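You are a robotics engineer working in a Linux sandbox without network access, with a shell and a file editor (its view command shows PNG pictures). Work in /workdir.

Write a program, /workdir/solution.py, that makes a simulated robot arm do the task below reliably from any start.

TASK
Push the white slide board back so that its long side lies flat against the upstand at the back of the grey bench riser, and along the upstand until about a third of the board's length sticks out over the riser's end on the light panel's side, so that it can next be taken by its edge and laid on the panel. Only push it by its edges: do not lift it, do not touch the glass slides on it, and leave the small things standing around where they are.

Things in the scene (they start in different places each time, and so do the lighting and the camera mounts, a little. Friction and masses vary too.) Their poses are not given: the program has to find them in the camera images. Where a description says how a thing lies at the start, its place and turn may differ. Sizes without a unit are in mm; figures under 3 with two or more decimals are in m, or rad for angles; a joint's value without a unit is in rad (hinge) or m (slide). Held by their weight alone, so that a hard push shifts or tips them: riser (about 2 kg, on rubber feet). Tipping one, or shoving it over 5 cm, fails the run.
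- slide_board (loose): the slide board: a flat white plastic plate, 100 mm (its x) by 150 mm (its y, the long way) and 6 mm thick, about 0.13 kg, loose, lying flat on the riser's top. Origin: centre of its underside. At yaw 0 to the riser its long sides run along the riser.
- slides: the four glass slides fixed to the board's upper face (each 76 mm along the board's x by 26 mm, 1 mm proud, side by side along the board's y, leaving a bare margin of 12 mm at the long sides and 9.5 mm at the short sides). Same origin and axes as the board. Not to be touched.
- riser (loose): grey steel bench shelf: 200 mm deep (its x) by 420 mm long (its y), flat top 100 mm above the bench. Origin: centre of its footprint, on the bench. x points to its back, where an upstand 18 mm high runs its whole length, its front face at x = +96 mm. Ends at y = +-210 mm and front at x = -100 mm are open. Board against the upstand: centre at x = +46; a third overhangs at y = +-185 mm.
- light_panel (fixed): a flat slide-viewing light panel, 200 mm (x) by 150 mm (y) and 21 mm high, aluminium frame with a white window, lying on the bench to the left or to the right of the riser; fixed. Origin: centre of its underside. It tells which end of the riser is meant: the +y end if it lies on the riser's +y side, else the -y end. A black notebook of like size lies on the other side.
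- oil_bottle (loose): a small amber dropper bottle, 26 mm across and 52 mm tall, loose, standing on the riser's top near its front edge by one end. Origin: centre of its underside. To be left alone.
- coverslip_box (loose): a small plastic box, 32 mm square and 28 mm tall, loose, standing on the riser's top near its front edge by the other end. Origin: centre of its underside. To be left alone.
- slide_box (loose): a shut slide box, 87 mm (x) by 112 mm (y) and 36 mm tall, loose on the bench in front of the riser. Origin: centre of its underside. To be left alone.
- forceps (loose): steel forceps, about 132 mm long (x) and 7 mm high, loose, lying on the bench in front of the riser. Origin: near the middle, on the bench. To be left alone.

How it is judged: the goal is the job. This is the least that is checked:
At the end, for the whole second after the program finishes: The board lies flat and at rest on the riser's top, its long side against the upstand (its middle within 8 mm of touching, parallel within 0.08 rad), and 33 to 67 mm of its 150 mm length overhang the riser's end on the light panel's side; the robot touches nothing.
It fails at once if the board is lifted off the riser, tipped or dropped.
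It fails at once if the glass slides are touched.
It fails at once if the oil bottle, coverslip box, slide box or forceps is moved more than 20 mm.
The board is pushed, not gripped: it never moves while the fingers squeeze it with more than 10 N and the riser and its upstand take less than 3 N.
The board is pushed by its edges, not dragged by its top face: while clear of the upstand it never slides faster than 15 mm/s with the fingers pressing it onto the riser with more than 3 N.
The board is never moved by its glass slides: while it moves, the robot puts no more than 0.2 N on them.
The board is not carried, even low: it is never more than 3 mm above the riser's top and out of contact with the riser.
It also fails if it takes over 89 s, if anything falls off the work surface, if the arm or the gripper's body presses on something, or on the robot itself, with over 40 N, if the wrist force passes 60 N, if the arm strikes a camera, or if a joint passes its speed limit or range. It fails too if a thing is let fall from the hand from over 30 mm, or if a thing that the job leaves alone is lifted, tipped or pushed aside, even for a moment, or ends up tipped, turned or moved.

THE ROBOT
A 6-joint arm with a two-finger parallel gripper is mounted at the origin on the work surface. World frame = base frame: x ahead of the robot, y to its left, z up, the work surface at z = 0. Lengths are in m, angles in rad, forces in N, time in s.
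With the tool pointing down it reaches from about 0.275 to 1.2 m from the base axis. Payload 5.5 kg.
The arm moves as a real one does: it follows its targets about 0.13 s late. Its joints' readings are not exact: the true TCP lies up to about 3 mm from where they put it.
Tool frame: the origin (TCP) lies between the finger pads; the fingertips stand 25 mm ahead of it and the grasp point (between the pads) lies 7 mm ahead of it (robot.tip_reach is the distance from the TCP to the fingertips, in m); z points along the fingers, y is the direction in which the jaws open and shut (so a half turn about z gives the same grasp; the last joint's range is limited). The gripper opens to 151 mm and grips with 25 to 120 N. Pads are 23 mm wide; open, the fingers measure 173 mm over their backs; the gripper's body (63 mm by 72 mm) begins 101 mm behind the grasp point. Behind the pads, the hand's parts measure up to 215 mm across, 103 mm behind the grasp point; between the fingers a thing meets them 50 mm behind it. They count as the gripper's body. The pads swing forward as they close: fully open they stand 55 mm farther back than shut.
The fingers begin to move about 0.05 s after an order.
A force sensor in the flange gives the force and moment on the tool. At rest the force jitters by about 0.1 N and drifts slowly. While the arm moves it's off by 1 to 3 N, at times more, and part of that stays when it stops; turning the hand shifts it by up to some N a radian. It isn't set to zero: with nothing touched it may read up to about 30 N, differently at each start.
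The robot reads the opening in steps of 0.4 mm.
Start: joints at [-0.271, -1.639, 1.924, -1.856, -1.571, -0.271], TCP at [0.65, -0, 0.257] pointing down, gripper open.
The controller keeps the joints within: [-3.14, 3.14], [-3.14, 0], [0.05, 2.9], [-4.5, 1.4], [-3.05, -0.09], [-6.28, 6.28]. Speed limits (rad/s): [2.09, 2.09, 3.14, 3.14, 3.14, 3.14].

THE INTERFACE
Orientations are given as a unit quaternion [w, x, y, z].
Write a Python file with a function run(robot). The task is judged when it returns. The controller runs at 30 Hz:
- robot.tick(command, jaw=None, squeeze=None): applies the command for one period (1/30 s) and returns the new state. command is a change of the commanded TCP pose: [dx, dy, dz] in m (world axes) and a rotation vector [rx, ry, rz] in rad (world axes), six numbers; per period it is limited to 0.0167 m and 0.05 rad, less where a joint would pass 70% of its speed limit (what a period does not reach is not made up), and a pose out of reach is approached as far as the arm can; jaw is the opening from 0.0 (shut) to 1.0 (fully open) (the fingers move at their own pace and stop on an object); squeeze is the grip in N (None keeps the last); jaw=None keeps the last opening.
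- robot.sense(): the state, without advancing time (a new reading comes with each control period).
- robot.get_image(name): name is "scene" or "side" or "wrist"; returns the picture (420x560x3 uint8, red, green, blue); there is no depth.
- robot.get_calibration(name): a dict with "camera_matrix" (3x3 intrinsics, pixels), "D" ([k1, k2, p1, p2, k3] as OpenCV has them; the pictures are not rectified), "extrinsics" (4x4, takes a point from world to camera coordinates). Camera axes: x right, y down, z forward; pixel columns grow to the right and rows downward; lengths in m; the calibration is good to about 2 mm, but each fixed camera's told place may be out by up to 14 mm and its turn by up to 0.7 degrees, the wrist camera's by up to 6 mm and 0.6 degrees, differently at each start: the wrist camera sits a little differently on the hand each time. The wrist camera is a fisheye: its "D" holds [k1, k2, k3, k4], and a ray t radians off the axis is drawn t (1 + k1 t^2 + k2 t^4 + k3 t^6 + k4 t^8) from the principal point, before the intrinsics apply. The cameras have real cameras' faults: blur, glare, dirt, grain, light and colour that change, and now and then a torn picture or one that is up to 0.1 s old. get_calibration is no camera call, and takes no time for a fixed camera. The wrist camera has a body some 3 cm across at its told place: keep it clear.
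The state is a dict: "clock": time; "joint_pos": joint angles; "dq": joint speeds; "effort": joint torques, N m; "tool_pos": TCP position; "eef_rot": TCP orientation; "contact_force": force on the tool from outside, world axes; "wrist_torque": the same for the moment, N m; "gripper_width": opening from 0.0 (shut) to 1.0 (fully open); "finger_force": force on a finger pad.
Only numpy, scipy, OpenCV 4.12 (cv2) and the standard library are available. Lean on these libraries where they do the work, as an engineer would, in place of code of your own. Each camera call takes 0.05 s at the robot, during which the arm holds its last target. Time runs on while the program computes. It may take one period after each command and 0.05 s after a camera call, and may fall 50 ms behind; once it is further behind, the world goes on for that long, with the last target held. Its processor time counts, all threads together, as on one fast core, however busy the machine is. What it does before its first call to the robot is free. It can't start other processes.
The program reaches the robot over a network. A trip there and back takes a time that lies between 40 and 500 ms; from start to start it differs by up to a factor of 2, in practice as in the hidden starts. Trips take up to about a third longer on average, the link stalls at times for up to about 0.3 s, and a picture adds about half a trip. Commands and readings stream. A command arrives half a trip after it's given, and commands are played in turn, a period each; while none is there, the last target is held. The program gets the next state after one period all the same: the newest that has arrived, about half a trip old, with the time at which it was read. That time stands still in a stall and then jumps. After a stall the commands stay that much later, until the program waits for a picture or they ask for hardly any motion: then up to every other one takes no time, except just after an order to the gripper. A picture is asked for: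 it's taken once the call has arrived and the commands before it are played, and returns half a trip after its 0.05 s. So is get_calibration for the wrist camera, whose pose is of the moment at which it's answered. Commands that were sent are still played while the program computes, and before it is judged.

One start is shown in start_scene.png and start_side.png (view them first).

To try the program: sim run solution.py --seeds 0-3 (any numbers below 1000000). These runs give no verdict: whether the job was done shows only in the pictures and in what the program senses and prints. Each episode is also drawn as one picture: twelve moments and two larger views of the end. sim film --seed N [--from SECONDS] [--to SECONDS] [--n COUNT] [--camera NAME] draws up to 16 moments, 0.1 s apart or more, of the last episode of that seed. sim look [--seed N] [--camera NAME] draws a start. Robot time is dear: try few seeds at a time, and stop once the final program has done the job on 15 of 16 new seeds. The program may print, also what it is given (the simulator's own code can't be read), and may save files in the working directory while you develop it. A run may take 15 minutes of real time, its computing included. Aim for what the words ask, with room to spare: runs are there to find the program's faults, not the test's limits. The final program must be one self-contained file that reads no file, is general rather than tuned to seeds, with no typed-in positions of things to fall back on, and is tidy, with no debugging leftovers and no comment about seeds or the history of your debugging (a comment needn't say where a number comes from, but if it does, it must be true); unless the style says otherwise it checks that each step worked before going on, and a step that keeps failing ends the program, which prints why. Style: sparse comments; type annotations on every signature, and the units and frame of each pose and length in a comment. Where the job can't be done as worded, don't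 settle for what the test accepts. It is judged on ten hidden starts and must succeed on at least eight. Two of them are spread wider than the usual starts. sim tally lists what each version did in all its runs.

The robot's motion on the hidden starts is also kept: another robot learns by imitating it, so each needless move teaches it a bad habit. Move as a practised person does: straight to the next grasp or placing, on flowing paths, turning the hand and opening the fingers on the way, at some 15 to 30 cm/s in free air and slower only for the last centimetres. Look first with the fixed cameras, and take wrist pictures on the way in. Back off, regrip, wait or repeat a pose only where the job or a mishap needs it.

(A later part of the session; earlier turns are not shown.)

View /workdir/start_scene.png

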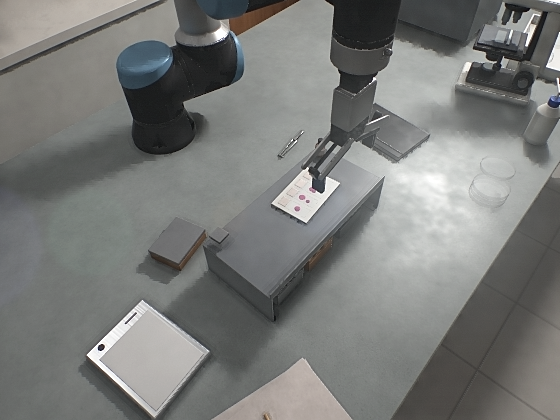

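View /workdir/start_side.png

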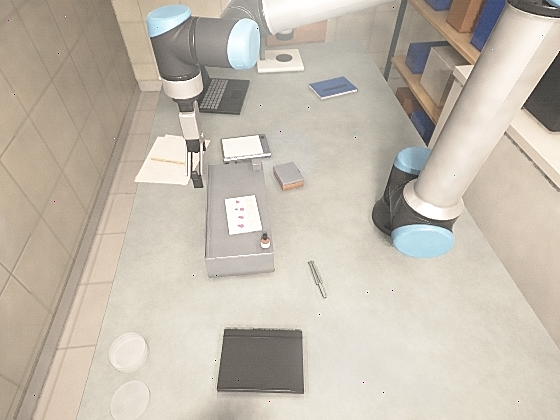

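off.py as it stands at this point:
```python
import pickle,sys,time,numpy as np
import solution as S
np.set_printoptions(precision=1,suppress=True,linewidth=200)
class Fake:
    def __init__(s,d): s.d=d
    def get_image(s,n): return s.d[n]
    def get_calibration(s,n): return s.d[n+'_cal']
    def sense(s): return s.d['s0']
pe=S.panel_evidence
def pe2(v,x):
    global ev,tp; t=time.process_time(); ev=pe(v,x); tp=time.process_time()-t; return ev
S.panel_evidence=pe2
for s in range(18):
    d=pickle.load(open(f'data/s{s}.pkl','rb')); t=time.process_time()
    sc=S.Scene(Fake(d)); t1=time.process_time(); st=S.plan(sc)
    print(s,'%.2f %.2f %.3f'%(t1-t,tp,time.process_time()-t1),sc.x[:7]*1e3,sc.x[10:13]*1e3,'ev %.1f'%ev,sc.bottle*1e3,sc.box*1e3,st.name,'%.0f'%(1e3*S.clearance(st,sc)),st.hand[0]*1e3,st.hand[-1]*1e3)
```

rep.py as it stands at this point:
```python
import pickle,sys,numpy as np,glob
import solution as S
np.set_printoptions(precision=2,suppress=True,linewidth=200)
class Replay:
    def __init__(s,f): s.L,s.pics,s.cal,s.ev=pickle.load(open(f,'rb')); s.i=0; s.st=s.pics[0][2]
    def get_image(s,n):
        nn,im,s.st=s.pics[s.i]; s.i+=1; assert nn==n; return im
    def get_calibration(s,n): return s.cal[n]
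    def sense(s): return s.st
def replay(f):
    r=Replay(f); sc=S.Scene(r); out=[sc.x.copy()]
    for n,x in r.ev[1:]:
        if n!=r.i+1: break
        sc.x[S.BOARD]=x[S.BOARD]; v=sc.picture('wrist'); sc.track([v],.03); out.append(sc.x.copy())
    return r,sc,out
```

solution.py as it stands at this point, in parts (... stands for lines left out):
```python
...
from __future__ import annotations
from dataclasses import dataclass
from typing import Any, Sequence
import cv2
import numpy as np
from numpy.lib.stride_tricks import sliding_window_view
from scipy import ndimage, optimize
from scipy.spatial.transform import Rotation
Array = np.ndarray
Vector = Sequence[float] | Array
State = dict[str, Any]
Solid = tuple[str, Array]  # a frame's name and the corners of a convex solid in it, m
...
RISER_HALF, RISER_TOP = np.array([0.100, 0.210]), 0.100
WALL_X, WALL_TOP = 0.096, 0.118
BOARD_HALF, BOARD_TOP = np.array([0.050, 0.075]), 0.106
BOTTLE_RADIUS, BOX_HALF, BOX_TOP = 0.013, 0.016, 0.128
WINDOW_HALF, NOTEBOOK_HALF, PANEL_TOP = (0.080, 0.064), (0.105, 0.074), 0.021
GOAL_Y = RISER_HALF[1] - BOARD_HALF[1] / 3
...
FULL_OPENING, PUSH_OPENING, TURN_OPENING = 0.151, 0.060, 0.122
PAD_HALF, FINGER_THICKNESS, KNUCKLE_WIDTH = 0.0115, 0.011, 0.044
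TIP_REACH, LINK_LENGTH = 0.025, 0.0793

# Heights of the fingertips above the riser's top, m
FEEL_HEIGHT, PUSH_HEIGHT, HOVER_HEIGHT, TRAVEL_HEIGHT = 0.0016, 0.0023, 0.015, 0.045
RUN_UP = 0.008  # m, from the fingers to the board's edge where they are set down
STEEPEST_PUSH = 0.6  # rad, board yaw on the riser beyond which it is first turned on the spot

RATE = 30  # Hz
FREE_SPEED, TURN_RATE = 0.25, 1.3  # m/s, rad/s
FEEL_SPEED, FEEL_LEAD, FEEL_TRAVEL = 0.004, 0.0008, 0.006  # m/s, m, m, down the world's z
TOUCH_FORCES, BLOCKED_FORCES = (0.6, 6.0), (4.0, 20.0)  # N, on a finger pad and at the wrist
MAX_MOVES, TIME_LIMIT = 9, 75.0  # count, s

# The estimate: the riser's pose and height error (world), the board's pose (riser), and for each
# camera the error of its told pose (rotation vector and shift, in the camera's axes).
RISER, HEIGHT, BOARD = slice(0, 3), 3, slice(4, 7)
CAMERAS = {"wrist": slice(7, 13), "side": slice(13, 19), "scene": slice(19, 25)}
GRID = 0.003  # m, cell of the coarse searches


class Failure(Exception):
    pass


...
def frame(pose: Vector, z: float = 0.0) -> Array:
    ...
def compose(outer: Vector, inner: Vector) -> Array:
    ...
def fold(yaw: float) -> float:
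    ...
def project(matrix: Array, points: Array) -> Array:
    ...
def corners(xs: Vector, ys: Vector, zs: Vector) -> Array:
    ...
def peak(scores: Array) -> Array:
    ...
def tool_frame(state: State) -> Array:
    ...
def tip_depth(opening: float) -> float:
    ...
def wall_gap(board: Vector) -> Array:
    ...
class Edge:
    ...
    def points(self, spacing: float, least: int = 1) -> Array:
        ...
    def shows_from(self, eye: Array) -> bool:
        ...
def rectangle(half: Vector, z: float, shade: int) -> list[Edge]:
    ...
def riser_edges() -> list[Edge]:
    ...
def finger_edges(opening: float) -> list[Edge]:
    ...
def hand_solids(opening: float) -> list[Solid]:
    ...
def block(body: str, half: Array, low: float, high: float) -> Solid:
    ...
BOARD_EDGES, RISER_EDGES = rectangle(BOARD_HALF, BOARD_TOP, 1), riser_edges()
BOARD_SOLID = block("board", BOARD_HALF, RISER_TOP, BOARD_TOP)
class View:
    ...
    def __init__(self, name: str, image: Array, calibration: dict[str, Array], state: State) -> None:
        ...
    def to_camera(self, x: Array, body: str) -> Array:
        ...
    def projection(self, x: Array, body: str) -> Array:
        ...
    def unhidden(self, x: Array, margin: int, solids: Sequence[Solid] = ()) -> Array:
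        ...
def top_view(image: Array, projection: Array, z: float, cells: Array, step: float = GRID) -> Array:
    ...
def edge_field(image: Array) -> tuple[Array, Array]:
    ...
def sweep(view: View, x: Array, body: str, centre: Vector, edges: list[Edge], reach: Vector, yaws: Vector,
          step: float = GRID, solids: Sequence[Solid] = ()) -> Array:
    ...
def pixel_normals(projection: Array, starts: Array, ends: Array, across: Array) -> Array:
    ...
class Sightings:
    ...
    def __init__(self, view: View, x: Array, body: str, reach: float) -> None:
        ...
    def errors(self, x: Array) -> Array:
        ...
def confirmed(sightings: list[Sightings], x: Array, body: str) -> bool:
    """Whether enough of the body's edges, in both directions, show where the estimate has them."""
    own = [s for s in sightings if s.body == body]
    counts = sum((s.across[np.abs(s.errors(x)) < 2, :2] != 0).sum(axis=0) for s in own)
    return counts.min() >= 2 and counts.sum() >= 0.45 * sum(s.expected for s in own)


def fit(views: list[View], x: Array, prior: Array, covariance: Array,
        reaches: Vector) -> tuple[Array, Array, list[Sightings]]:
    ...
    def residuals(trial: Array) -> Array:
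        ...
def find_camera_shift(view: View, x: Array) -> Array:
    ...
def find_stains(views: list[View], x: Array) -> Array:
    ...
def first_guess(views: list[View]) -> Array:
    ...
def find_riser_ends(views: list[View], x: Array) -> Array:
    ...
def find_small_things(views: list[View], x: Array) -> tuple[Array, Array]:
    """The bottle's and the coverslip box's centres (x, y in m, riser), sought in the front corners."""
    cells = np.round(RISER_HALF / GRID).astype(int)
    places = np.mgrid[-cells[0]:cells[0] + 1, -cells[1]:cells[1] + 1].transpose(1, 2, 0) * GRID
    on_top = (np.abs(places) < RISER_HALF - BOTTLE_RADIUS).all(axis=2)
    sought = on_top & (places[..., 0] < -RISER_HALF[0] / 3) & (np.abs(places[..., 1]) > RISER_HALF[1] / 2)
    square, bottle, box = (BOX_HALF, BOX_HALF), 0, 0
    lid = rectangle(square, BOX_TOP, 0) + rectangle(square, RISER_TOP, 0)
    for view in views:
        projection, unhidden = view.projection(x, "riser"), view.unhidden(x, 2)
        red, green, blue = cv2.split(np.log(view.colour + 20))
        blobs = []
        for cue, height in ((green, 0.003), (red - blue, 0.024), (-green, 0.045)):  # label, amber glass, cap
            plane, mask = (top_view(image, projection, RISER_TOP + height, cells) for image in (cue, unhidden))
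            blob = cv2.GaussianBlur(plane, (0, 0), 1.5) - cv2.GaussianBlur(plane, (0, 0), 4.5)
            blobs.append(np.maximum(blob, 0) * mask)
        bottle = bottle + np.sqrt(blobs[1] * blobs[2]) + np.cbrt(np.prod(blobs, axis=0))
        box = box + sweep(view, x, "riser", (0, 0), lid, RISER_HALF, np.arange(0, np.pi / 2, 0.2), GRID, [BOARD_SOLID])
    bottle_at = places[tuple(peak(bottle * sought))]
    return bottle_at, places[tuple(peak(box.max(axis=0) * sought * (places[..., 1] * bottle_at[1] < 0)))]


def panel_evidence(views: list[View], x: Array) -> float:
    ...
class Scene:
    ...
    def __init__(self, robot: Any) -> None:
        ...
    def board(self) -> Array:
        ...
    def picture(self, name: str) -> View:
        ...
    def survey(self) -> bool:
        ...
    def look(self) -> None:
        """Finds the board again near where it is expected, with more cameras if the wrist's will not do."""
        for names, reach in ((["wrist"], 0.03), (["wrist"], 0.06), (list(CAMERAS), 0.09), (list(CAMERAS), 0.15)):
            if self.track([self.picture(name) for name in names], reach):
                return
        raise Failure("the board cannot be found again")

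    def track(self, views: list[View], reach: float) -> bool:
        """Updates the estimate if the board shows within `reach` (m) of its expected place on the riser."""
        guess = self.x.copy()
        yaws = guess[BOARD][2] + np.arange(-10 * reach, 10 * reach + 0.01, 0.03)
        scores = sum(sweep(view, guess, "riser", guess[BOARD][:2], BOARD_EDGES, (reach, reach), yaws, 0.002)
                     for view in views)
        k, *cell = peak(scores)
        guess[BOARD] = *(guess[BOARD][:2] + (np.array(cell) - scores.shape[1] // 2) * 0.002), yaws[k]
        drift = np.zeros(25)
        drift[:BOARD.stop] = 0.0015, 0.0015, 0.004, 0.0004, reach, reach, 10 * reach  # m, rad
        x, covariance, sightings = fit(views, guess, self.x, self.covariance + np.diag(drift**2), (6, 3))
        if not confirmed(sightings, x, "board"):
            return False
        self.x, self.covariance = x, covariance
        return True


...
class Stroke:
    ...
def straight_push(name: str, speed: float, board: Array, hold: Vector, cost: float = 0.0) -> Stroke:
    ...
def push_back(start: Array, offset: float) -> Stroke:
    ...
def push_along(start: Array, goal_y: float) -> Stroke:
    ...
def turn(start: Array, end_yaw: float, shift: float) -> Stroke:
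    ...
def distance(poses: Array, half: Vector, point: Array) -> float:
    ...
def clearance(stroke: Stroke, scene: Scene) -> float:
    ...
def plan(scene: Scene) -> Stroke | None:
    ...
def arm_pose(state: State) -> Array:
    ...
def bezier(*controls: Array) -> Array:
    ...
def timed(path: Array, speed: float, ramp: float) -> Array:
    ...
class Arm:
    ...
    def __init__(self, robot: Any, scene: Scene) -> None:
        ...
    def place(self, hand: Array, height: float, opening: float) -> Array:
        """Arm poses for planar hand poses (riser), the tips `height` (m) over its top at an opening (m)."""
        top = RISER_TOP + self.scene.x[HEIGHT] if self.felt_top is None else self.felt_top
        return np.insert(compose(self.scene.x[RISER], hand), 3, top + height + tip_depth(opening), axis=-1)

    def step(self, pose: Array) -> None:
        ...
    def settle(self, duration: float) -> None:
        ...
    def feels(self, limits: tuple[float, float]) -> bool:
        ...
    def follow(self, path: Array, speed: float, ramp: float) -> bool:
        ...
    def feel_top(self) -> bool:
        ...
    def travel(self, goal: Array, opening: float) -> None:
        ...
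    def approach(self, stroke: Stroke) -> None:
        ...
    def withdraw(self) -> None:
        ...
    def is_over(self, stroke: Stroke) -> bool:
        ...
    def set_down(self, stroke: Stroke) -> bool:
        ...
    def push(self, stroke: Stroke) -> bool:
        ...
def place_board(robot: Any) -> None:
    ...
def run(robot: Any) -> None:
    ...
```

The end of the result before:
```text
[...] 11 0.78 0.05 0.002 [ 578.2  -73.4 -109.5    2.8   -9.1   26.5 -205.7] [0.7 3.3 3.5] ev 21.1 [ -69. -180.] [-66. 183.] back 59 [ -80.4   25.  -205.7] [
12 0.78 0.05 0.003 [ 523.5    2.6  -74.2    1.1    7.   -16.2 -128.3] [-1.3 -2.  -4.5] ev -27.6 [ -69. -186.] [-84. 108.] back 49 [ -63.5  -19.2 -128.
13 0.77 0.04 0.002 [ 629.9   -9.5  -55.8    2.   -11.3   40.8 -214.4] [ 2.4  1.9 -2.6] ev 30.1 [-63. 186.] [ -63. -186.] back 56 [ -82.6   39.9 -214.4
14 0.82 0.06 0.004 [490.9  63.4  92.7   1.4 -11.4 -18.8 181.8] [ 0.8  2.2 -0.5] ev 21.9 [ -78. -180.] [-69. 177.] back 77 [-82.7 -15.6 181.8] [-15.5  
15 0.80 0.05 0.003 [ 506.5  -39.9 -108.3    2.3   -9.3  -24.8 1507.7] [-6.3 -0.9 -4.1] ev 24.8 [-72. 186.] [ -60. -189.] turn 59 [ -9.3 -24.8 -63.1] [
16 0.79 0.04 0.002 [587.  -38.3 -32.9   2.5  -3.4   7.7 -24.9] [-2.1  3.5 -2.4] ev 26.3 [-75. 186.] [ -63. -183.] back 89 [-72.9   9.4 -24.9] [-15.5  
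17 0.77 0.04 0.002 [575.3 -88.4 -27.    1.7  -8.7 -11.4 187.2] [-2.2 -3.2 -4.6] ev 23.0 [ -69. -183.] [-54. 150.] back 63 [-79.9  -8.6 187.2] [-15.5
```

```bash
cd /workdir; cat > t10.py <<'E'
import pickle,numpy as np,cv2,copy
import solution as S
from solution import *
np.set_printoptions(precision=0,suppress=True,linewidth=200)
res={}
for s in range(18):
    d=pickle.load(open(f'data/s{s}.pkl','rb'))
    class Fake:
        def get_image(s,n): return d[n]
        def get_calibration(s,n): return d[n+'_cal']
        def sense(s): return d['s0']
    sc=S.Scene(Fake()); x=sc.x; views=[sc.picture(n) for n in ('wrist','side','scene')]
    out=[]
    for step,hp,h in ((.003,0,.016),(.002,0,.016),(.002,2.,.016),(.003,2.,.016),(.002,3,.0155)):
        cells=np.round(RISER_HALF/step).astype(int)
        places=np.mgrid[-cells[0]:cells[0]+1,-cells[1]:cells[1]+1].transpose(1,2,0)*step
        sought=(np.abs(places)<RISER_HALF-.013).all(2)&(places[...,0]<-.033)&(np.abs(places[...,1])>.105)&(places[...,1]*sc.bottle[1]<0)
        b=0
        for v in views:
            v=copy.copy(v)
            if hp: v.grey=v.grey-cv2.GaussianBlur(v.grey,(0,0),hp*(2.5 if v.name=='wrist' else 1))
            b=b+sweep(v,x,'riser',(0,0),rectangle((h,h),BOX_TOP,0),RISER_HALF,np.arange(0,np.pi/2,.13),step,[BOARD_SOLID])
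        b=b.max(0)*sought; p=places[tuple(peak(b))]
        out.append('%s %.2f'%(p*1e3,b.max()/(b*(np.linalg.norm(places-p,axis=2)>.018)).max()))
    print(s,' | '.join(out))
E
OMP_NUM_THREADS=1 python3 t10.py
```

```text
0 [-72. 144.] 1.07 | [-68. 174.] 1.13 | [-72. 176.] 1.12 | [-72. 141.] 1.15 | [-68. 174.] 1.05
1 [-72. 189.] 1.24 | [-70. 184.] 1.56 | [-70. 184.] 1.65 | [-69. 180.] 1.48 | [-70. 186.] 1.44
2 [ -75. -186.] 1.32 | [ -76. -186.] 1.37 | [ -76. -186.] 1.44 | [ -75. -186.] 1.48 | [ -76. -186.] 1.54
3 [-69. 180.] 1.02 | [-68. 180.] 1.14 | [-68. 180.] 1.47 | [-69. 180.] 1.30 | [-68. 180.] 1.10
4 [ -69. -186.] 1.34 | [ -68. -186.] 1.54 | [ -68. -186.] 1.44 | [ -72. -183.] 1.35 | [ -70. -188.] 1.53
5 [ -75. -183.] 1.31 | [ -74. -182.] 1.48 | [ -74. -182.] 1.55 | [ -75. -180.] 1.35 | [ -74. -182.] 1.40
6 [-81. 177.] 1.09 | [-68. 178.] 1.12 | [-68. 178.] 1.15 | [-66. 177.] 1.11 | [-66. 178.] 1.20
7 [ -72. -189.] 1.49 | [ -74. -188.] 1.46 | [ -74. -188.] 1.74 | [ -72. -189.] 1.72 | [ -74. -188.] 1.84
8 [-78. 183.] 1.33 | [-78. 184.] 1.34 | [-78. 184.] 1.56 | [-78. 183.] 1.46 | [-76. 184.] 1.55
9 [-78. 180.] 1.35 | [-78. 178.] 1.41 | [-78. 180.] 1.20 | [-78. 180.] 1.20 | [-78. 180.] 1.32
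10 [-72. 189.] 1.44 | [-72. 188.] 1.37 | [-72. 188.] 1.49 | [-72. 189.] 1.63 | [-72. 188.] 1.50
11 [-63. 183.] 1.24 | [-64. 182.] 1.30 | [-62. 182.] 1.59 | [-63. 183.] 1.64 | [-62. 182.] 1.76
12 [-63. 186.] 1.04 | [-64. 184.] 1.11 | [-64. 184.] 1.03 | [-63. 189.] 1.01 | [-64. 184.] 1.03
13 [ -66. -186.] 1.54 | [ -66. -186.] 1.71 | [ -66. -186.] 2.01 | [ -66. -186.] 1.81 | [ -66. -188.] 1.65
14 [-69. 177.] 1.20 | [-70. 178.] 1.28 | [-70. 180.] 1.03 | [-78. 147.] 1.02 | [-70. 186.] 1.08
15 [ -63. -183.] 1.25 | [ -64. -184.] 1.34 | [ -64. -184.] 1.13 | [ -63. -180.] 1.02 | [ -62. -180.] 1.12
16 [ -66. -186.] 1.13 | [ -66. -184.] 1.25 | [ -66. -184.] 1.32 | [ -66. -186.] 1.29 | [ -66. -186.] 1.22
17 [-66. 171.] 1.22 | [-66. 174.] 1.29 | [-66. 174.] 1.38 | [-66. 174.] 1.33 | [-66. 174.] 1.24
```

```bash
cd /workdir; python3 - <<'E'
s=open('solution.py').read()
def R(a,b):
    global s
    assert s.count(a)==1,(s.count(a),a); s=s.replace(a,b)
R("""    square, bottle, box = (BOX_HALF, BOX_HALF), 0, 0
    lid = rectangle(square, BOX_TOP, 0) + rectangle(square, RISER_TOP, 0)
""","""    lid, bottle, box = rectangle((BOX_HALF, BOX_HALF), BOX_TOP, 0), 0, 0
""")
R("cells = np.round(RISER_HALF / GRID).astype(int)","cells = np.round(RISER_HALF / FINE).astype(int)")
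R(".transpose(1, 2, 0) * GRID",".transpose(1, 2, 0) * FINE")
R("RISER_TOP + height, cells) for","RISER_TOP + height, cells, FINE) for")
R("(0, 0), 1.5) - cv2.GaussianBlur(plane, (0, 0), 4.5)","(0, 0), 2.2) - cv2.GaussianBlur(plane, (0, 0), 6.6)")
R("np.arange(0, np.pi / 2, 0.2), GRID,","np.arange(0, np.pi / 2, 0.13), FINE,")
R("GRID = 0.003  # m, cell of the coarse searches","GRID, FINE = 0.003, 0.002  # m, cells of the searches")
R("yaws, 0.002)","yaws, FINE)"); R("// 2) * 0.002)","// 2) * FINE)")
R("0.004, 0.0008, 0.006","0.004, 0.0008, 0.008")
R("top = RISER_TOP + self.scene.x[HEIGHT] if self.felt_top is None else self.felt_top","""seen_top = RISER_TOP + np.clip(self.scene.x[HEIGHT], -TCP_ERROR, TCP_ERROR)
        top = seen_top if self.felt_top is None else self.felt_top""")
R("RATE = 30  # Hz\n","RATE = 30  # Hz\nTCP_ERROR = 0.003  # m, world, the most by which the joints' readings misplace the TCP\n")
open('solution.py','w').write(s)
E
OMP_NUM_THREADS=1 python3 off.py | grep -o "ev.*\] [bt]"; cat solution.py tail.py > dev.py; sim run dev.py --seeds 0,1,5,7,16
```

```text
ev -33.7 [ -70. -186.] [-68. 174.] t
ev -18.9 [ -76. -180.] [-70. 184.] b
ev -22.9 [-74. 188.] [ -76. -186.] b
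ev 22.6 [ -70. -182.] [-68. 180.] b
ev -26.1 [-64. 176.] [ -68. -186.] t
ev 13.3 [-76. 184.] [ -74. -182.] b
ev 11.9 [ -64. -184.] [-68. 178.] b
ev 14.9 [-64. 178.] [ -74. -188.] b
ev -19.2 [ -76. -184.] [-78. 184.] b
ev -32.4 [ -76. -188.] [-78. 178.] b
ev 14.3 [ -72. -182.] [-72. 188.] b
ev 21.1 [ -72. -176.] [-64. 182.] b
ev -27.6 [ -70. -186.] [-64. 184.] b
ev 30.1 [-64. 188.] [ -66. -186.] b
ev 21.9 [ -78. -180.] [-70. 178.] b
ev 24.8 [-70. 184.] [ -64. -184.] t
ev 26.3 [-76. 186.] [ -66. -184.] b
ev 23.0 [ -70. -184.] [-66. 174.] b
seed 0: ran (17.86 s, 1.29 s of it while the program computed)
  peaks (forces smoothed over 0.04 s; joint_speed as a share of its limit): {'wrist_N': 16.46, 'joint_speed': 0.42}
  printed:
     2.78 seen True [ 558.8   71.  -111.1    4.9   -3.7   40.2 -127.3] side -1 [ -76. -182.] [-70. 184.]
     4.50 travel F [ 1.9 -0.8  1.6] ff 0.0
     5.11 seen True [ 559.5   72.6 -105.5    3.3   -4.9   40.8 -132.2] side -1 [ -76. -182.] [-70. 184.]
     5.67 follow True F [0.8 0.  0.6] ff 0.0
     7.64 TOP 1.82 vision 3.31
     9.11 follow True F [-1.8  0.2 -0. ] ff 0.3
    11.34 travel F [  6.8 -12.4  -0.5] ff 2.5
    11.89 seen True [ 560.    72.2 -109.2    2.3   45.9   33.6    1.8] side -1 [ -76. -182.] [-70. 184.]
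    12.42 follow True F [-1.2  0.3  0.2] ff 0.0
    14.78 follow True F [-1.   2.8  0.5] ff 0.4
    15.87 travel F [-0.9 -0.3 -2.2] ff 0.3
    16.40 seen True [ 558.7   70.7 -110.2    2.1   46.  -183.1    0.5] side -1 [ -76. -182.] [-70. 184.]
    Done: the board lies against the upstand and overhangs by 48 mm.
    r304333
seed 1: ran (20.23 s, 0.65 s of it while the program computed)
  peaks (forces smoothed over 0.04 s; joint_speed as a share of its limit): {'wrist_N': 14.82, 'joint_speed': 0.43}
  printed:
     2.06 seen True [ 563.8   34.   111.9    1.2   -5.9  -19.7 1361.9] side -1 [ -70. -186.] [-68. 174.]
     3.52 travel F [ 0.8 -0.2  2.1] ff 0.0
     3.97 seen True [ 563.3   34.   113.8    1.5   -6.3  -18.8 1361.4] side -1 [ -70. -186.] [-68. 174.]
     4.53 follow True F [-0.1 -0.5  1.1] ff 0.0
     5.43 TOP 2.04 vision 1.53
     7.37 follow True F [-11.    1.7   1.2] ff 0.2
     9.87 travel F [-11.4   4.2  -0.1] ff 0.2
    10.32 seen True [562.9  33.7 112.3   1.7  -6.  -18.3   3.8] side -1 [ -70. -186.] [-68. 174.]
    10.86 follow True F [0.4 0.8 0.8] ff 0.0
    12.19 follow True F [-1.7  0.4 -0.4] ff 0.3
    14.38 travel F [-11.    0.4  -0.6] ff 1.6
    14.82 seen True [564.2  34.3 111.1   2.3  46.  -18.5   2. ] side -1 [ -70. -186.] [-68. 174.]
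    15.37 follow True F [ 0.5 -0.4  1.2] ff 0.0
    17.30 follow True F [-0.8  2.   0.6] ff 0.3
    18.37 travel F [ 0.2  0.6 -1.9] ff 0.3
    18.81 seen True [ 563.8   35.2  110.     2.4   45.8 -186.3    1.7] side -1 [ -70. -186.] [-68. 174.]
    Done: the board lies against the upstand and overhangs by 51 mm.
    r330235
seed 5: ran (16.48 s, 0.95 s of it while the program computed)
  peaks (forces smoothed over 0.04 s; joint_speed as a share of its limit): {'wrist_N': 15.78, 'joint_speed': 0.41}
  printed:
     2.23 seen True [ 506.6  -13.1  -48.2    1.5  -27.6  -13.9 -180.5] side 1 [-76. 184.] [ -74. -182.]
     4.14 travel F [-0.8  0.4 -2.7] ff 0.0
     4.66 seen True [ 506.5  -13.   -47.4    1.   -27.1  -13.2 -182.1] side 1 [-76. 184.] [ -74. -182.]
     5.22 follow True F [-0.1 -0.2 -0.7] ff 0.0
     6.12 TOP 1.52 vision 0.96
     7.91 follow True F [-1.6  0.1 -1.8] ff 0.2
    10.12 travel F [-3.9 -6.1 -1.4] ff 0.4
    10.63 seen True [506.4 -13.1 -49.9   0.5  46.5 -26.2  -1.4] side 1 [-76. 184.] [ -74. -182.]
    11.17 follow True F [-0.4  0.3  0.4] ff 0.0
    13.46 follow True F [-0.  -1.9  0.5] ff 0.2
    14.54 travel F [-0.6  1.  -1.9] ff 0.2
    15.01 seen True [506.4 -13.3 -49.2  -0.   46.9 185.1  -1.4] side 1 [-76. 184.] [ -74. -182.]
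    Done: the board lies against the upstand and overhangs by 50 mm.
    r309332
seed 7: ran (15.06 s, 0.57 s of it while the program computed)
  peaks (forces smoothed over 0.04 s; joint_speed as a share of its limit): {'wrist_N': 18.04, 'joint_speed': 0.43}
  printed:
     1.90 seen True [503.4 129.3 -58.6   1.9  -7.9  68.8 245.6] side 1 [-64. 178.] [ -74. -188.]
     3.97 travel F [ 2.3 -0.8  0.6] ff 0.0
     4.38 seen True [505.7 131.7 -57.2   1.7  -7.4  68.9 243.2] side 1 [-64. 178.] [ -74. -188.]
     4.98 follow True F [0.1 0.2 1.1] ff 0.0
     6.05 TOP 1.74 vision 1.66
     7.62 follow True F [-0.8 -1.2 -0. ] ff 0.2
     9.82 travel F [-4.7  1.5  0.5] ff 0.2
    10.23 seen True [506.2 131.7 -57.7   1.6  45.5  82.9   1.3] side 1 [-64. 178.] [ -74. -188.]
    10.77 follow True F [-0.2 -0.6  0.6] ff 0.0
    12.17 follow True F [-0.9 -2.8 -0.9] ff 0.3
    13.23 travel F [ 0.1 -0.2 -2.2] ff 0.2
    13.64 seen True [506.7 130.6 -56.1   1.8  46.3 185.4  -2.1] side 1 [-64. 178.] [ -74. -188.]
    Done: the board lies against the upstand and overhangs by 50 mm.
    r328972
seed 16: ran (17.73 s, 0.88 s of it while the program computed)
  peaks (forces smoothed over 0.04 s; joint_speed as a share of its limit): {'wrist_N': 18.46, 'joint_speed': 0.41}
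  printed:
     2.89 seen True [587.  -38.4 -32.7   2.5  -3.4   7.7 -24.7] side 1 [-76. 186.] [ -66. -184.]
     4.40 travel F [-2.  -0.6  1.4] ff 0.0
     5.15 seen True [587.3 -37.9 -31.5   2.   -3.3   7.8 -26.2] side 1 [-76. 186.] [ -66. -184.]
     5.76 follow True F [0.  0.8 0.4] ff 0.0
     7.49 TOP 1.90 vision 2.00
     8.87 follow True F [-1.6  1.2 -0.5] ff 0.2
    11.07 travel F [5.8 5.7 0.4] ff 0.2
    11.81 seen True [587.7 -38.1 -33.6   1.5  45.9   4.8  -0.4] side 1 [-76. 186.] [ -66. -184.]
    12.35 follow True F [-0.4  0.  -0.4] ff 0.0
    14.42 follow True F [-1.8 -5.1  0.3] ff 1.1
    15.48 travel F [ 0.7 -0.1 -2.1] ff 0.2
    16.23 seen True [588.2 -39.  -33.    1.7  46.3 185.7  -1.1] side 1 [-76. 186.] [ -66. -184.]
    Done: the board lies against the upstand and overhangs by 51 mm.
    r343968
seed 0 drawn, picture: /workdir/pics/film_27_0.png
seed 1 drawn, picture: /workdir/pics/film_27_1.png
seed 5 drawn, picture: /workdir/pics/film_27_5.png
seed 7 drawn, picture: /workdir/pics/film_27_7.png
seed 16 drawn, picture: /workdir/pics/film_27_16.png
5 run
```

```bash
cd /workdir; cat > ov.py <<'E'
from rep import *
from solution import *
def draw(v,x,k=2):
    im=cv2.resize(np.clip(v.colour[...,::-1]*(170/np.percentile(v.grey,90)),0,255).astype(np.uint8),None,fx=k,fy=k,interpolation=cv2.INTER_CUBIC)
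    f=lambda p: tuple(np.round(((p+.5)*k-.5)*16).astype(int))
    for body,edges in (('riser',RISER_EDGES),('board',BOARD_EDGES),('hand',finger_edges(v.opening))):
        for e in edges:
            if e.shows_from(np.linalg.inv(v.to_camera(x,body))[:3,3]):
                a,b=project(v.projection(x,body),np.array([e.start,e.end])); cv2.line(im,f(a),f(b),(0,200,0),1,cv2.LINE_AA,4)
        s=Sightings(v,x,body,3)
        for p,e in zip(s.pixels,s.errors(x)): cv2.circle(im,f(p),50,(0,255,255) if abs(e)<2 else (0,0,255),-1,cv2.LINE_AA,4)
    return cv2.resize(im[60*k:520*k,100*k:700*k],(600,460),interpolation=cv2.INTER_AREA)
rows=[]
for name in sys.argv[1:]:
    r=Replay(f'data/{name}.pkl'); sc=S.Scene(r); row=[]
    for n,x in r.ev[1:][-3:]:
        r.i=n-1
        while r.pics[r.i][0]!='wrist': r.i-=1
        row.append(draw(sc.picture('wrist'),x))
    rows.append(np.hstack(row))
cv2.imwrite('pics/t.png',np.vstack(rows))
E
python3 ov.py r304333 r309332 r328972; sim film --seed 7 --from 3.4 --to 10 --n 12 --camera side
```

View /workdir/pics/t.png

```text
picture: /workdir/pics/part_0_7.png
```

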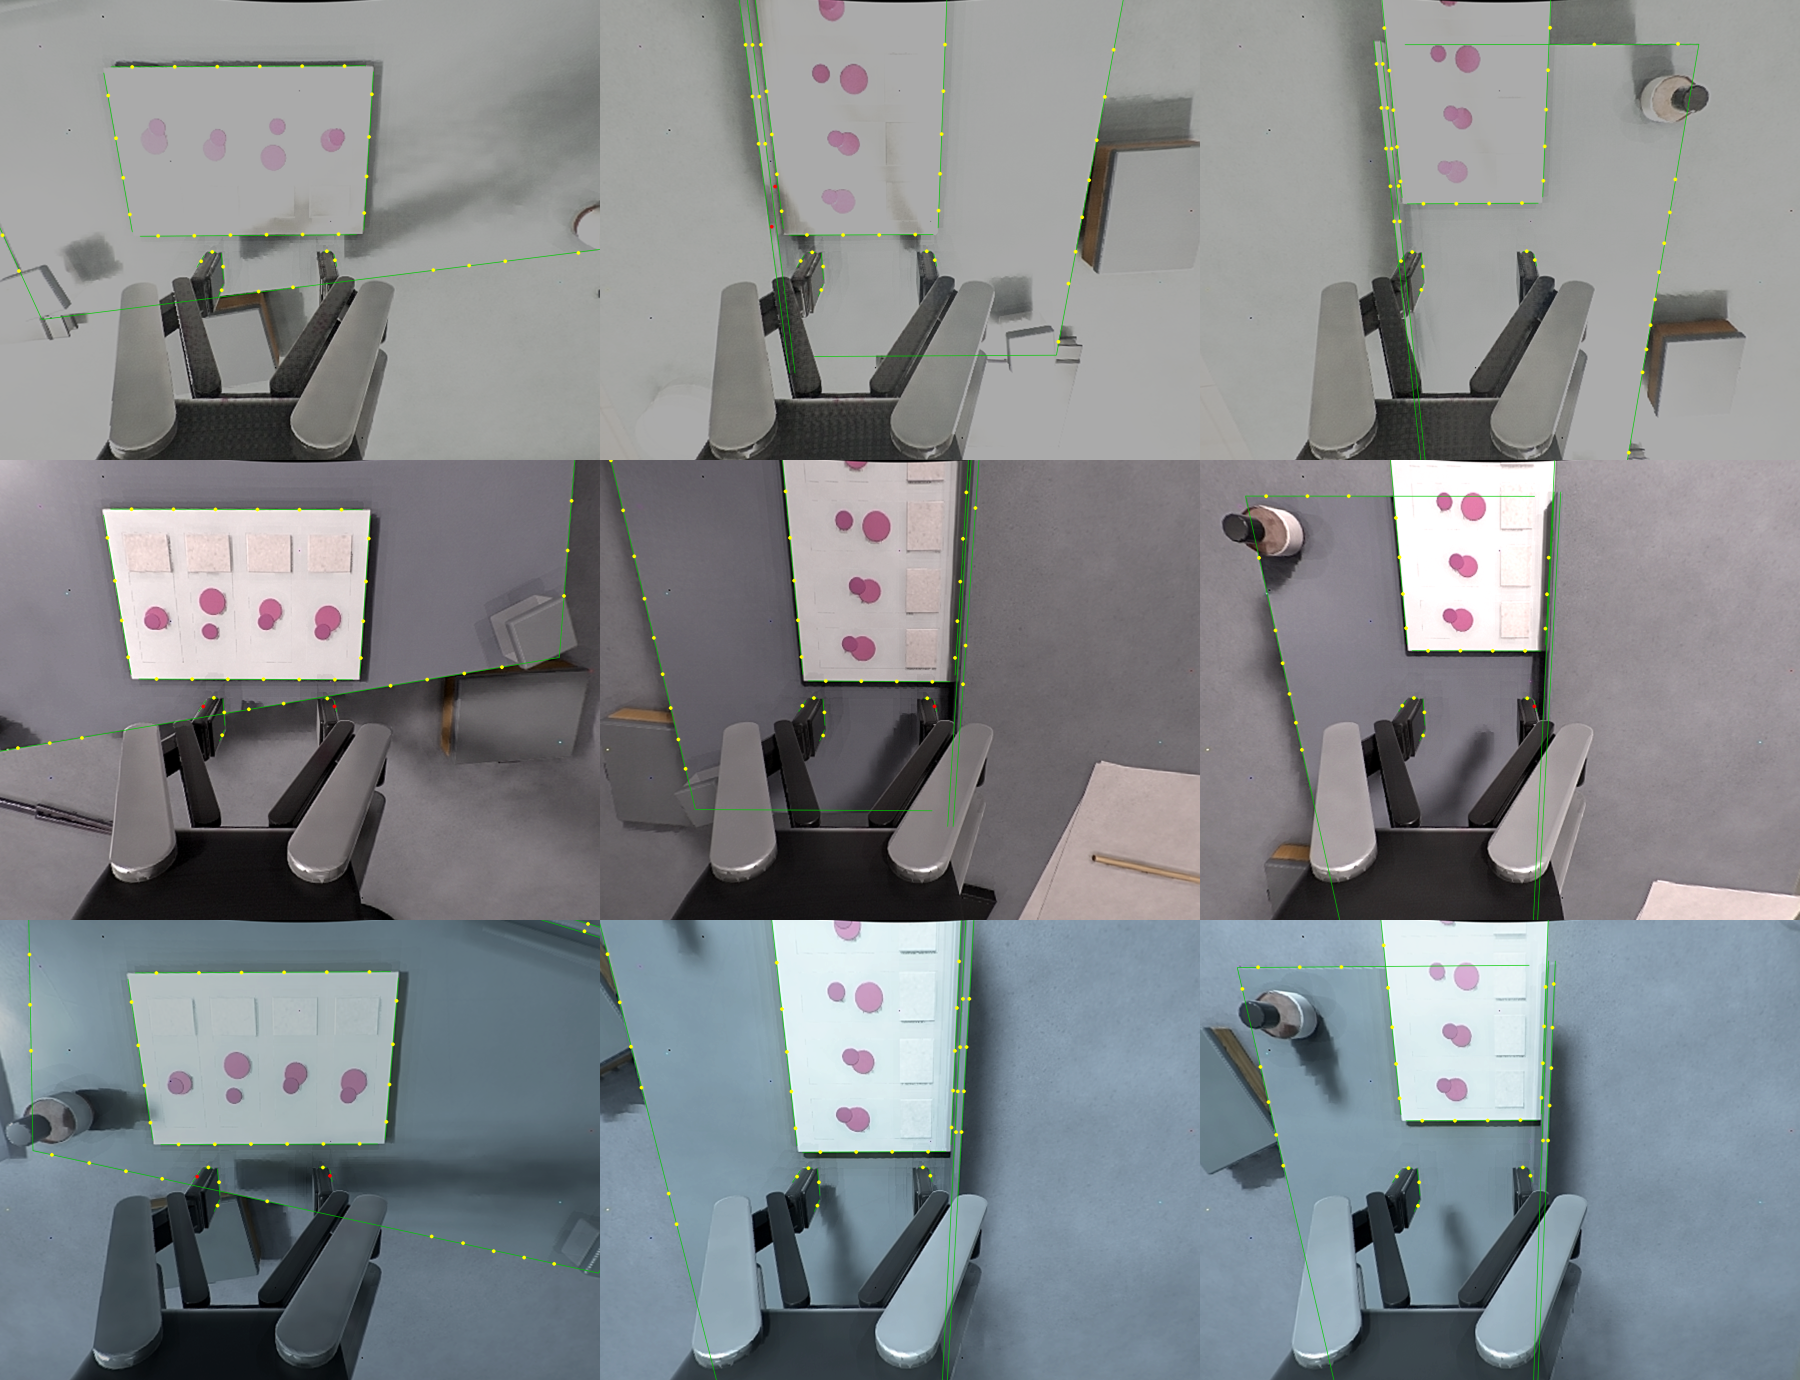

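View /workdir/pics/part_0_7.png

```bash
cd /workdir; cat > t11.py <<'E'
from rep import *
import copy
rng=np.random.default_rng(0); near=[];far=[]
for f in sorted(glob.glob('data/r*.pkl')):
    r=Replay(f); sc=S.Scene(r)
    for n,x in r.ev[1:]:
        r.i=n-1; v=sc.picture('wrist'); sc.x[S.BOARD]=x[S.BOARD]; x0,c0=sc.x.copy(),sc.covariance.copy()
        sc.track([v],.03); x1,c1=sc.x.copy(),sc.covariance.copy()
        for k in range(8):
            d=rng.uniform(-1,1,3)*((.025,.025,.25) if k<3 else (.07,.07,.5))
            sc.x,sc.covariance=x0.copy(),c0.copy(); sc.x[S.BOARD]+=d
            ok=sc.track([v],.03); e=np.abs(sc.x-x1)[S.BOARD]*(1e3,1e3,100)
            (near if k<3 else far).append((ok,e.max()))
            if ok and e.max()>2: print(f,n,k,d*1e3,e)
        sc.x,sc.covariance=x1,c1
for a in (near,far):
    a=np.array(a); print(len(a),'ok',a[:,0].sum(),'false',((a[:,0]>0)&(a[:,1]>2)).sum())
E
OMP_NUM_THREADS=1 python3 t11.py
```

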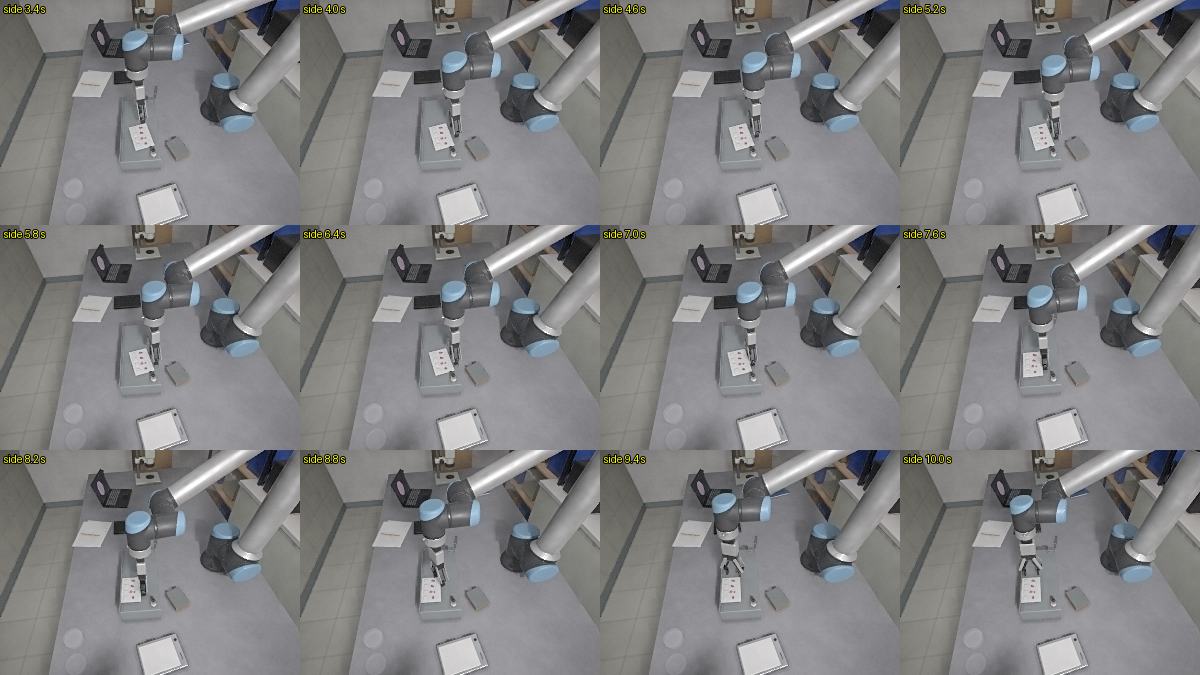

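```text
data/r273482.pkl 4 5 [-45.41  50.85  41.46] [63.65 12.53  1.77]
data/r309332.pkl 4 7 [ 10.97 -42.82  26.02] [ 6.45 35.14  0.02]
data/r309332.pkl 5 3 [ -43.75   24.15 -304.89] [33.4   0.04  0.  ]
data/r309332.pkl 5 4 [ 10.88  14.31 462.42] [5.2  1.15 5.68]
data/r309332.pkl 5 5 [-59.88  -0.   244.1 ] [33.28  0.1   0.01]
data/r309332.pkl 6 6 [ -57.02   11.03 -302.77] [33.68  0.17  0.07]
data/r312223.pkl 4 4 [ 69.16  39.37 -14.46] [35.34 10.87  0.02]
data/r312223.pkl 4 6 [ 29.18  40.48 299.2 ] [2.72 9.01 0.03]
data/r312223.pkl 4 7 [ -24.88   41.53 -274.67] [ 6.05 20.12  0.04]
data/r312223.pkl 5 5 [ 66.36   0.51 253.45] [37.14  0.17  0.18]
data/r312223.pkl 6 3 [ 60.73  25.77 323.78] [36.83  0.15  0.15]
data/r330235.pkl 4 4 [ 34.75 -57.86 -74.14] [16.9  37.92  1.2 ]
data/r330235.pkl 5 3 [  54.39   18.41 -143.64] [30.34  0.13  0.07]
data/r330235.pkl 5 4 [  3.96 -38.29 277.54] [0.02 9.4  0.01]
data/r330235.pkl 5 5 [-46.19  10.81  35.9 ] [34.35  0.12  0.49]
data/r330235.pkl 6 0 [  9.7    4.27 116.44] [2.7  0.02 0.68]
data/r330235.pkl 6 5 [  -3.37  -33.84 -343.86] [0.   9.51 0.12]
data/r330235.pkl 6 7 [-18.36  10.6   63.41] [2.71 0.01 0.72]
data/r330235.pkl 7 5 [ -59.48    7.15 -308.18] [34.05  0.25  0.77]
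data/r330235.pkl 7 6 [-60.56  38.26 321.23] [93.24 52.86  0.31]
data/r336874.pkl 5 7 [  36.71   15.98 -175.85] [11.18  0.88  0.09]
data/r336874.pkl 6 4 [ 51.58 -25.76   8.06] [24.53  0.04  0.59]
data/r336874.pkl 6 7 [ 55.99  -7.3  -93.39] [25.22  0.25  1.15]
data/r343968.pkl 4 7 [ -20.17  -38.81 -218.17] [ 1.   35.86  0.01]
data/r343968.pkl 5 6 [ 35.72  -2.08 208.7 ] [13.12  0.17  0.17]
78 ok 78.0 false 1
130 ok 50.0 false 24
```

```bash
cd /workdir; cat > t11.py <<'E'
from rep import *
import copy,time
rng=np.random.default_rng(0); res={}
cf=S.confirmed
def c2(sg,x,body):
    global share
    own=[s for s in sg if s.body==body]
    share=sum((np.abs(s.errors(x))<2).sum() for s in own)/max(1,sum(s.expected for s in own)); return cf(sg,x,body)
S.confirmed=c2
for f in sorted(glob.glob('data/r*.pkl')):
    r=Replay(f); sc=S.Scene(r)
    for n,x in r.ev[1:]:
        r.i=n-1; v=sc.picture('wrist'); sc.x[S.BOARD]=x[S.BOARD]; x0,c0=sc.x.copy(),sc.covariance.copy()
        sc.track([v],.03); x1,c1=sc.x.copy(),sc.covariance.copy()
        for k in range(8):
            d=rng.uniform(-1,1,3)*((.06,.06,.5) if k<4 else (.07,.07,.5))
            sc.x,sc.covariance=x0.copy(),c0.copy(); sc.x[S.BOARD]+=d; t=time.process_time()
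            ok=sc.track([v],.066 if k<4 else .03); e=np.abs(sc.x-x1)[S.BOARD]*(1e3,1e3,100); t=time.process_time()-t
            if ok: res.setdefault((k<4,e.max()<2),[]).append(share)
            if k<4 and (not ok or e.max()>2): print(f,n,k,ok,d*1e3,e,share)
            if k==0: tt=t
        sc.x,sc.covariance=x1,c1
print(tt)
for k,v in res.items(): print(k,len(v),np.sort(v))
E
OMP_NUM_THREADS=1 python3 t11.py
```

```text
data/r330235.pkl 6 2 True [-32.5   23.44 195.71] [2.71 0.02 0.68] 0.6428571428571429
data/r330235.pkl 6 3 True [-36.54  56.62 171.15] [2.71 0.   0.69] 0.6428571428571429
0.041894958000000315
(True, np.True_) 102 [0.71 0.77 0.77 0.77 0.77 0.79 0.86 0.86 0.86 0.86 0.86 0.86 0.86 0.86 0.92 0.92 0.92 0.92 0.93 0.93 0.93 1.   1.   1.   1.   1.   1.   1.   1.   1.   1.   1.   1.   1.   1.   1.   1.   1.   1.
 1.   1.   1.   1.   1.   1.   1.   1.   1.   1.   1.   1.   1.   1.   1.   1.   1.   1.   1.   1.   1.   1.   1.   1.   1.   1.   1.   1.   1.   1.   1.   1.   1.   1.   1.   1.   1.   1.   1.
 1.   1.   1.   1.   1.   1.   1.   1.   1.   1.   1.   1.   1.   1.   1.   1.   1.   1.   1.   1.   1.   1.   1.   1.  ]
(False, np.False_) 21 [0.46 0.47 0.5  0.5  0.5  0.5  0.54 0.57 0.57 0.57 0.6  0.64 0.64 0.65 0.65 0.69 0.7  0.75 0.86 0.86 1.  ]
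(False, np.True_) 20 [0.77 0.85 0.86 0.92 0.92 1.   1.   1.   1.   1.   1.   1.   1.   1.   1.   1.   1.   1.   1.   1.  ]
(True, np.False_) 2 [0.64 0.64]
```

```bash
cd /workdir; python3 - <<'E'
s=open('solution.py').read()
def R(a,b):
    global s
    assert s.count(a)==1,(s.count(a),a); s=s.replace(a,b)
R('''((["wrist"], 0.03), (["wrist"], 0.06), (list(CAMERAS), 0.09), (list(CAMERAS), 0.15))''','''((["wrist"], 0.066), (list(CAMERAS), 0.066), (list(CAMERAS), 0.15))''')
R(">= 0.45 * sum",">= 0.55 * sum")
R("(4.0, 20.0)","(4.0, 25.0)")
open('solution.py','w').write(s)
E
cat > t12.py <<'E'
import pickle,sys,time,numpy as np,cv2,copy
import solution as S
from multiprocessing import Pool
np.set_printoptions(precision=1,suppress=True,linewidth=200)
class Fake:
    def __init__(s,d): s.d=d; s.n=0
    def get_image(s,n): s.n+=1; return s.d[n]
    def get_calibration(s,n): return s.d[n+'_cal']
    def sense(s): return s.d['s0']
def job(s):
    cv2.setNumThreads(1)
    rng=np.random.default_rng(s); out=[]
    d0=pickle.load(open(f'data/s{s}.pkl','rb')); ref=S.Scene(Fake(d0))
    for kind in ('tear wrist','tear side','wash side','wash wrist','wash scene','noise all','cal all','blur all'):
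        d=copy.deepcopy(d0); k,c=kind.split()
        for n in (('wrist','side','scene') if c=='all' else (c,)):
            im=d[n].astype(np.float32)
            if k=='tear': r=rng.integers(170,280); im[r:]=np.roll(im[r:],rng.choice([-8,8]),1)
            if k=='wash': im=np.minimum(im*1.0,np.percentile(im,55))+rng.normal(0,1,im.shape)
            if k=='noise': im=im*.7+rng.normal(0,9,im.shape)
            if k=='blur': im=cv2.GaussianBlur(im,(0,0),1.3)
            if k=='cal' and n!='wrist':
                T=np.eye(4); T[:3,:3]=cv2.Rodrigues(rng.normal(0,.005,3))[0]; T[:3,3]=rng.normal(0,.006,3); d[n+'_cal']['extrinsics']=T@d[n+'_cal']['extrinsics']
            d[n]=np.clip(im,0,255).astype(np.uint8)
        try:
            sc=S.Scene(Fake(d)); e=(sc.x-ref.x)[:7]; e[6]=S.fold(e[6]); e*=(1e3,1e3,1e2,1e3,1e3,1e3,1e2)
            if np.abs(e).max()>2.5 or sc.side!=ref.side or np.abs(sc.bottle-ref.bottle).max()>.015: out.append(f'{s} {kind} {e} side {sc.side==ref.side} bottle {(sc.bottle-ref.bottle)*1e3}')
        except S.Failure as e: out.append(f'{s} {kind} REFUSED')
    return out
for o in Pool(4).map(job,range(18)):
    for l in o: print(l)
E
OMP_NUM_THREADS=1 python3 t12.py
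```

```text
0 tear wrist [ 0.6  5.1  0.1  0.6  0.4 -0.1  0. ] side True bottle [0. 0.]
0 noise all REFUSED
1 tear wrist [-2.6 -3.5  0.  -1.4 -0.9  1.2  1.2] side True bottle [0. 0.]
1 noise all [-1.5 -0.6 -0.1 -4.9 -0.9  2.4 -0.2] side True bottle [-2.  2.]
2 tear wrist [ 2.4  3.9 -0.1 -1.4  0.6 -0.8  0.1] side True bottle [ 0. -6.]
3 tear wrist [-0.2  2.  -0.3 -2.5 -0.   3.1 -0.1] side True bottle [0. 0.]
3 wash scene [-9.5 -2.4  0.1 -1.1  7.7  2.6 -0.1] side True bottle [ 0. -4.]
3 noise all REFUSED
4 tear wrist [-1.1  5.3  0.2  0.2  0.1 -0.2  0.1] side True bottle [0. 0.]
5 tear wrist [-0.4 -2.9  0.2 -0.1  0.1 -1.3 -0. ] side True bottle [0. 0.]
5 noise all REFUSED
6 tear wrist [ 0.1 -3.7  0.1  1.4  0.2  1.3  0.1] side True bottle [0. 0.]
6 noise all REFUSED
7 tear side REFUSED
7 wash side REFUSED
7 noise all REFUSED
8 tear wrist [-1.2  2.5  0.   1.1  0.4 -0.5 -0.4] side True bottle [0. 0.]
8 tear side [-0.1  0.5 -0.1  0.4 -0.  -0.2  0. ] side True bottle [ 28. -10.]
8 noise all REFUSED
9 tear wrist [-1.  -3.9  0.1 -2.1 -0.2  1.2  0.3] side True bottle [-2.  2.]
9 noise all REFUSED
10 tear wrist [ 0.7 -3.1  0.3  1.   0.6  0.7  0.1] side True bottle [0. 0.]
10 noise all REFUSED
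11 noise all REFUSED
12 tear wrist [ 0.6  3.9 -0.1 -0.4 -0.3 -0.8 -0.3] side True bottle [ 0. -2.]
13 noise all REFUSED
14 tear wrist [-0.8 -3.8  0.1 -1.7 -0.3  0.8  0.2] side True bottle [0. 2.]
14 noise all REFUSED
15 noise all REFUSED
16 tear wrist [-0.5 -3.8 -0.   0.8 -0.1  1.2  0.1] side True bottle [0. 0.]
16 wash wrist [ 4.  -0.6 -0.1 -0.2 -0.7  0.2 -0.2] side True bottle [ 0. -2.]
16 noise all REFUSED
17 tear wrist [ 1.5  6.4 -0.1  1.8  0.1 -1.   0.2] side True bottle [0. 0.]
17 noise all REFUSED
```

```bash
cd /workdir; cat > t13.py <<'E'
from t12 import *
cf=S.confirmed
def c2(sg,x,body):
    print('   ',body,' '.join('%d/%d'%((np.abs(s.errors(x))<2).sum(),s.expected) for s in sg if s.body==body)); return cf(sg,x,body)
S.confirmed=c2
fg=S.first_guess; fs=S.find_stains
def fg2(v):
    x=fg(v); print('   guess',x[:7]*1e3,x[10:13]*1e3,x[16:19]*1e3,x[22:25]*1e3); return x
def fs2(v,x):
    c=fs(v,x); print('   stains',c*1e3); return c
S.first_guess=fg2; S.find_stains=fs2
for s,k,c in ((3,'wash','scene'),(16,'wash','wrist'),(7,'wash','side'),(0,'noise','all'),(3,'noise','all'),(9,'noise','all'),(13,'noise','all')):
    rng=np.random.default_rng(s)
    d=pickle.load(open(f'data/s{s}.pkl','rb')); print(s,k,c); sc=S.Scene(Fake(d)); print('   ref',sc.x[:7]*1e3,S.compose(sc.x[:3],sc.x[4:7])*1e3)
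    for n in (('wrist','side','scene') if c=='all' else (c,)):
        im=d[n].astype(np.float32)
        if k=='wash': im=np.minimum(im*1.0,np.percentile(im,55))+rng.normal(0,1,im.shape)
        if k=='noise': im=im*.7+rng.normal(0,9,im.shape)
        d[n]=np.clip(im,0,255).astype(np.uint8)
    sc.robot=Fake(d); print('  ',sc.survey(),sc.x[:7]*1e3)
E
OMP_NUM_THREADS=1 python3 t13.py
```

```text
Still running in the background as job /tmp/bash_jobs.1000/42efee2d20b5 (pid 14346).
```

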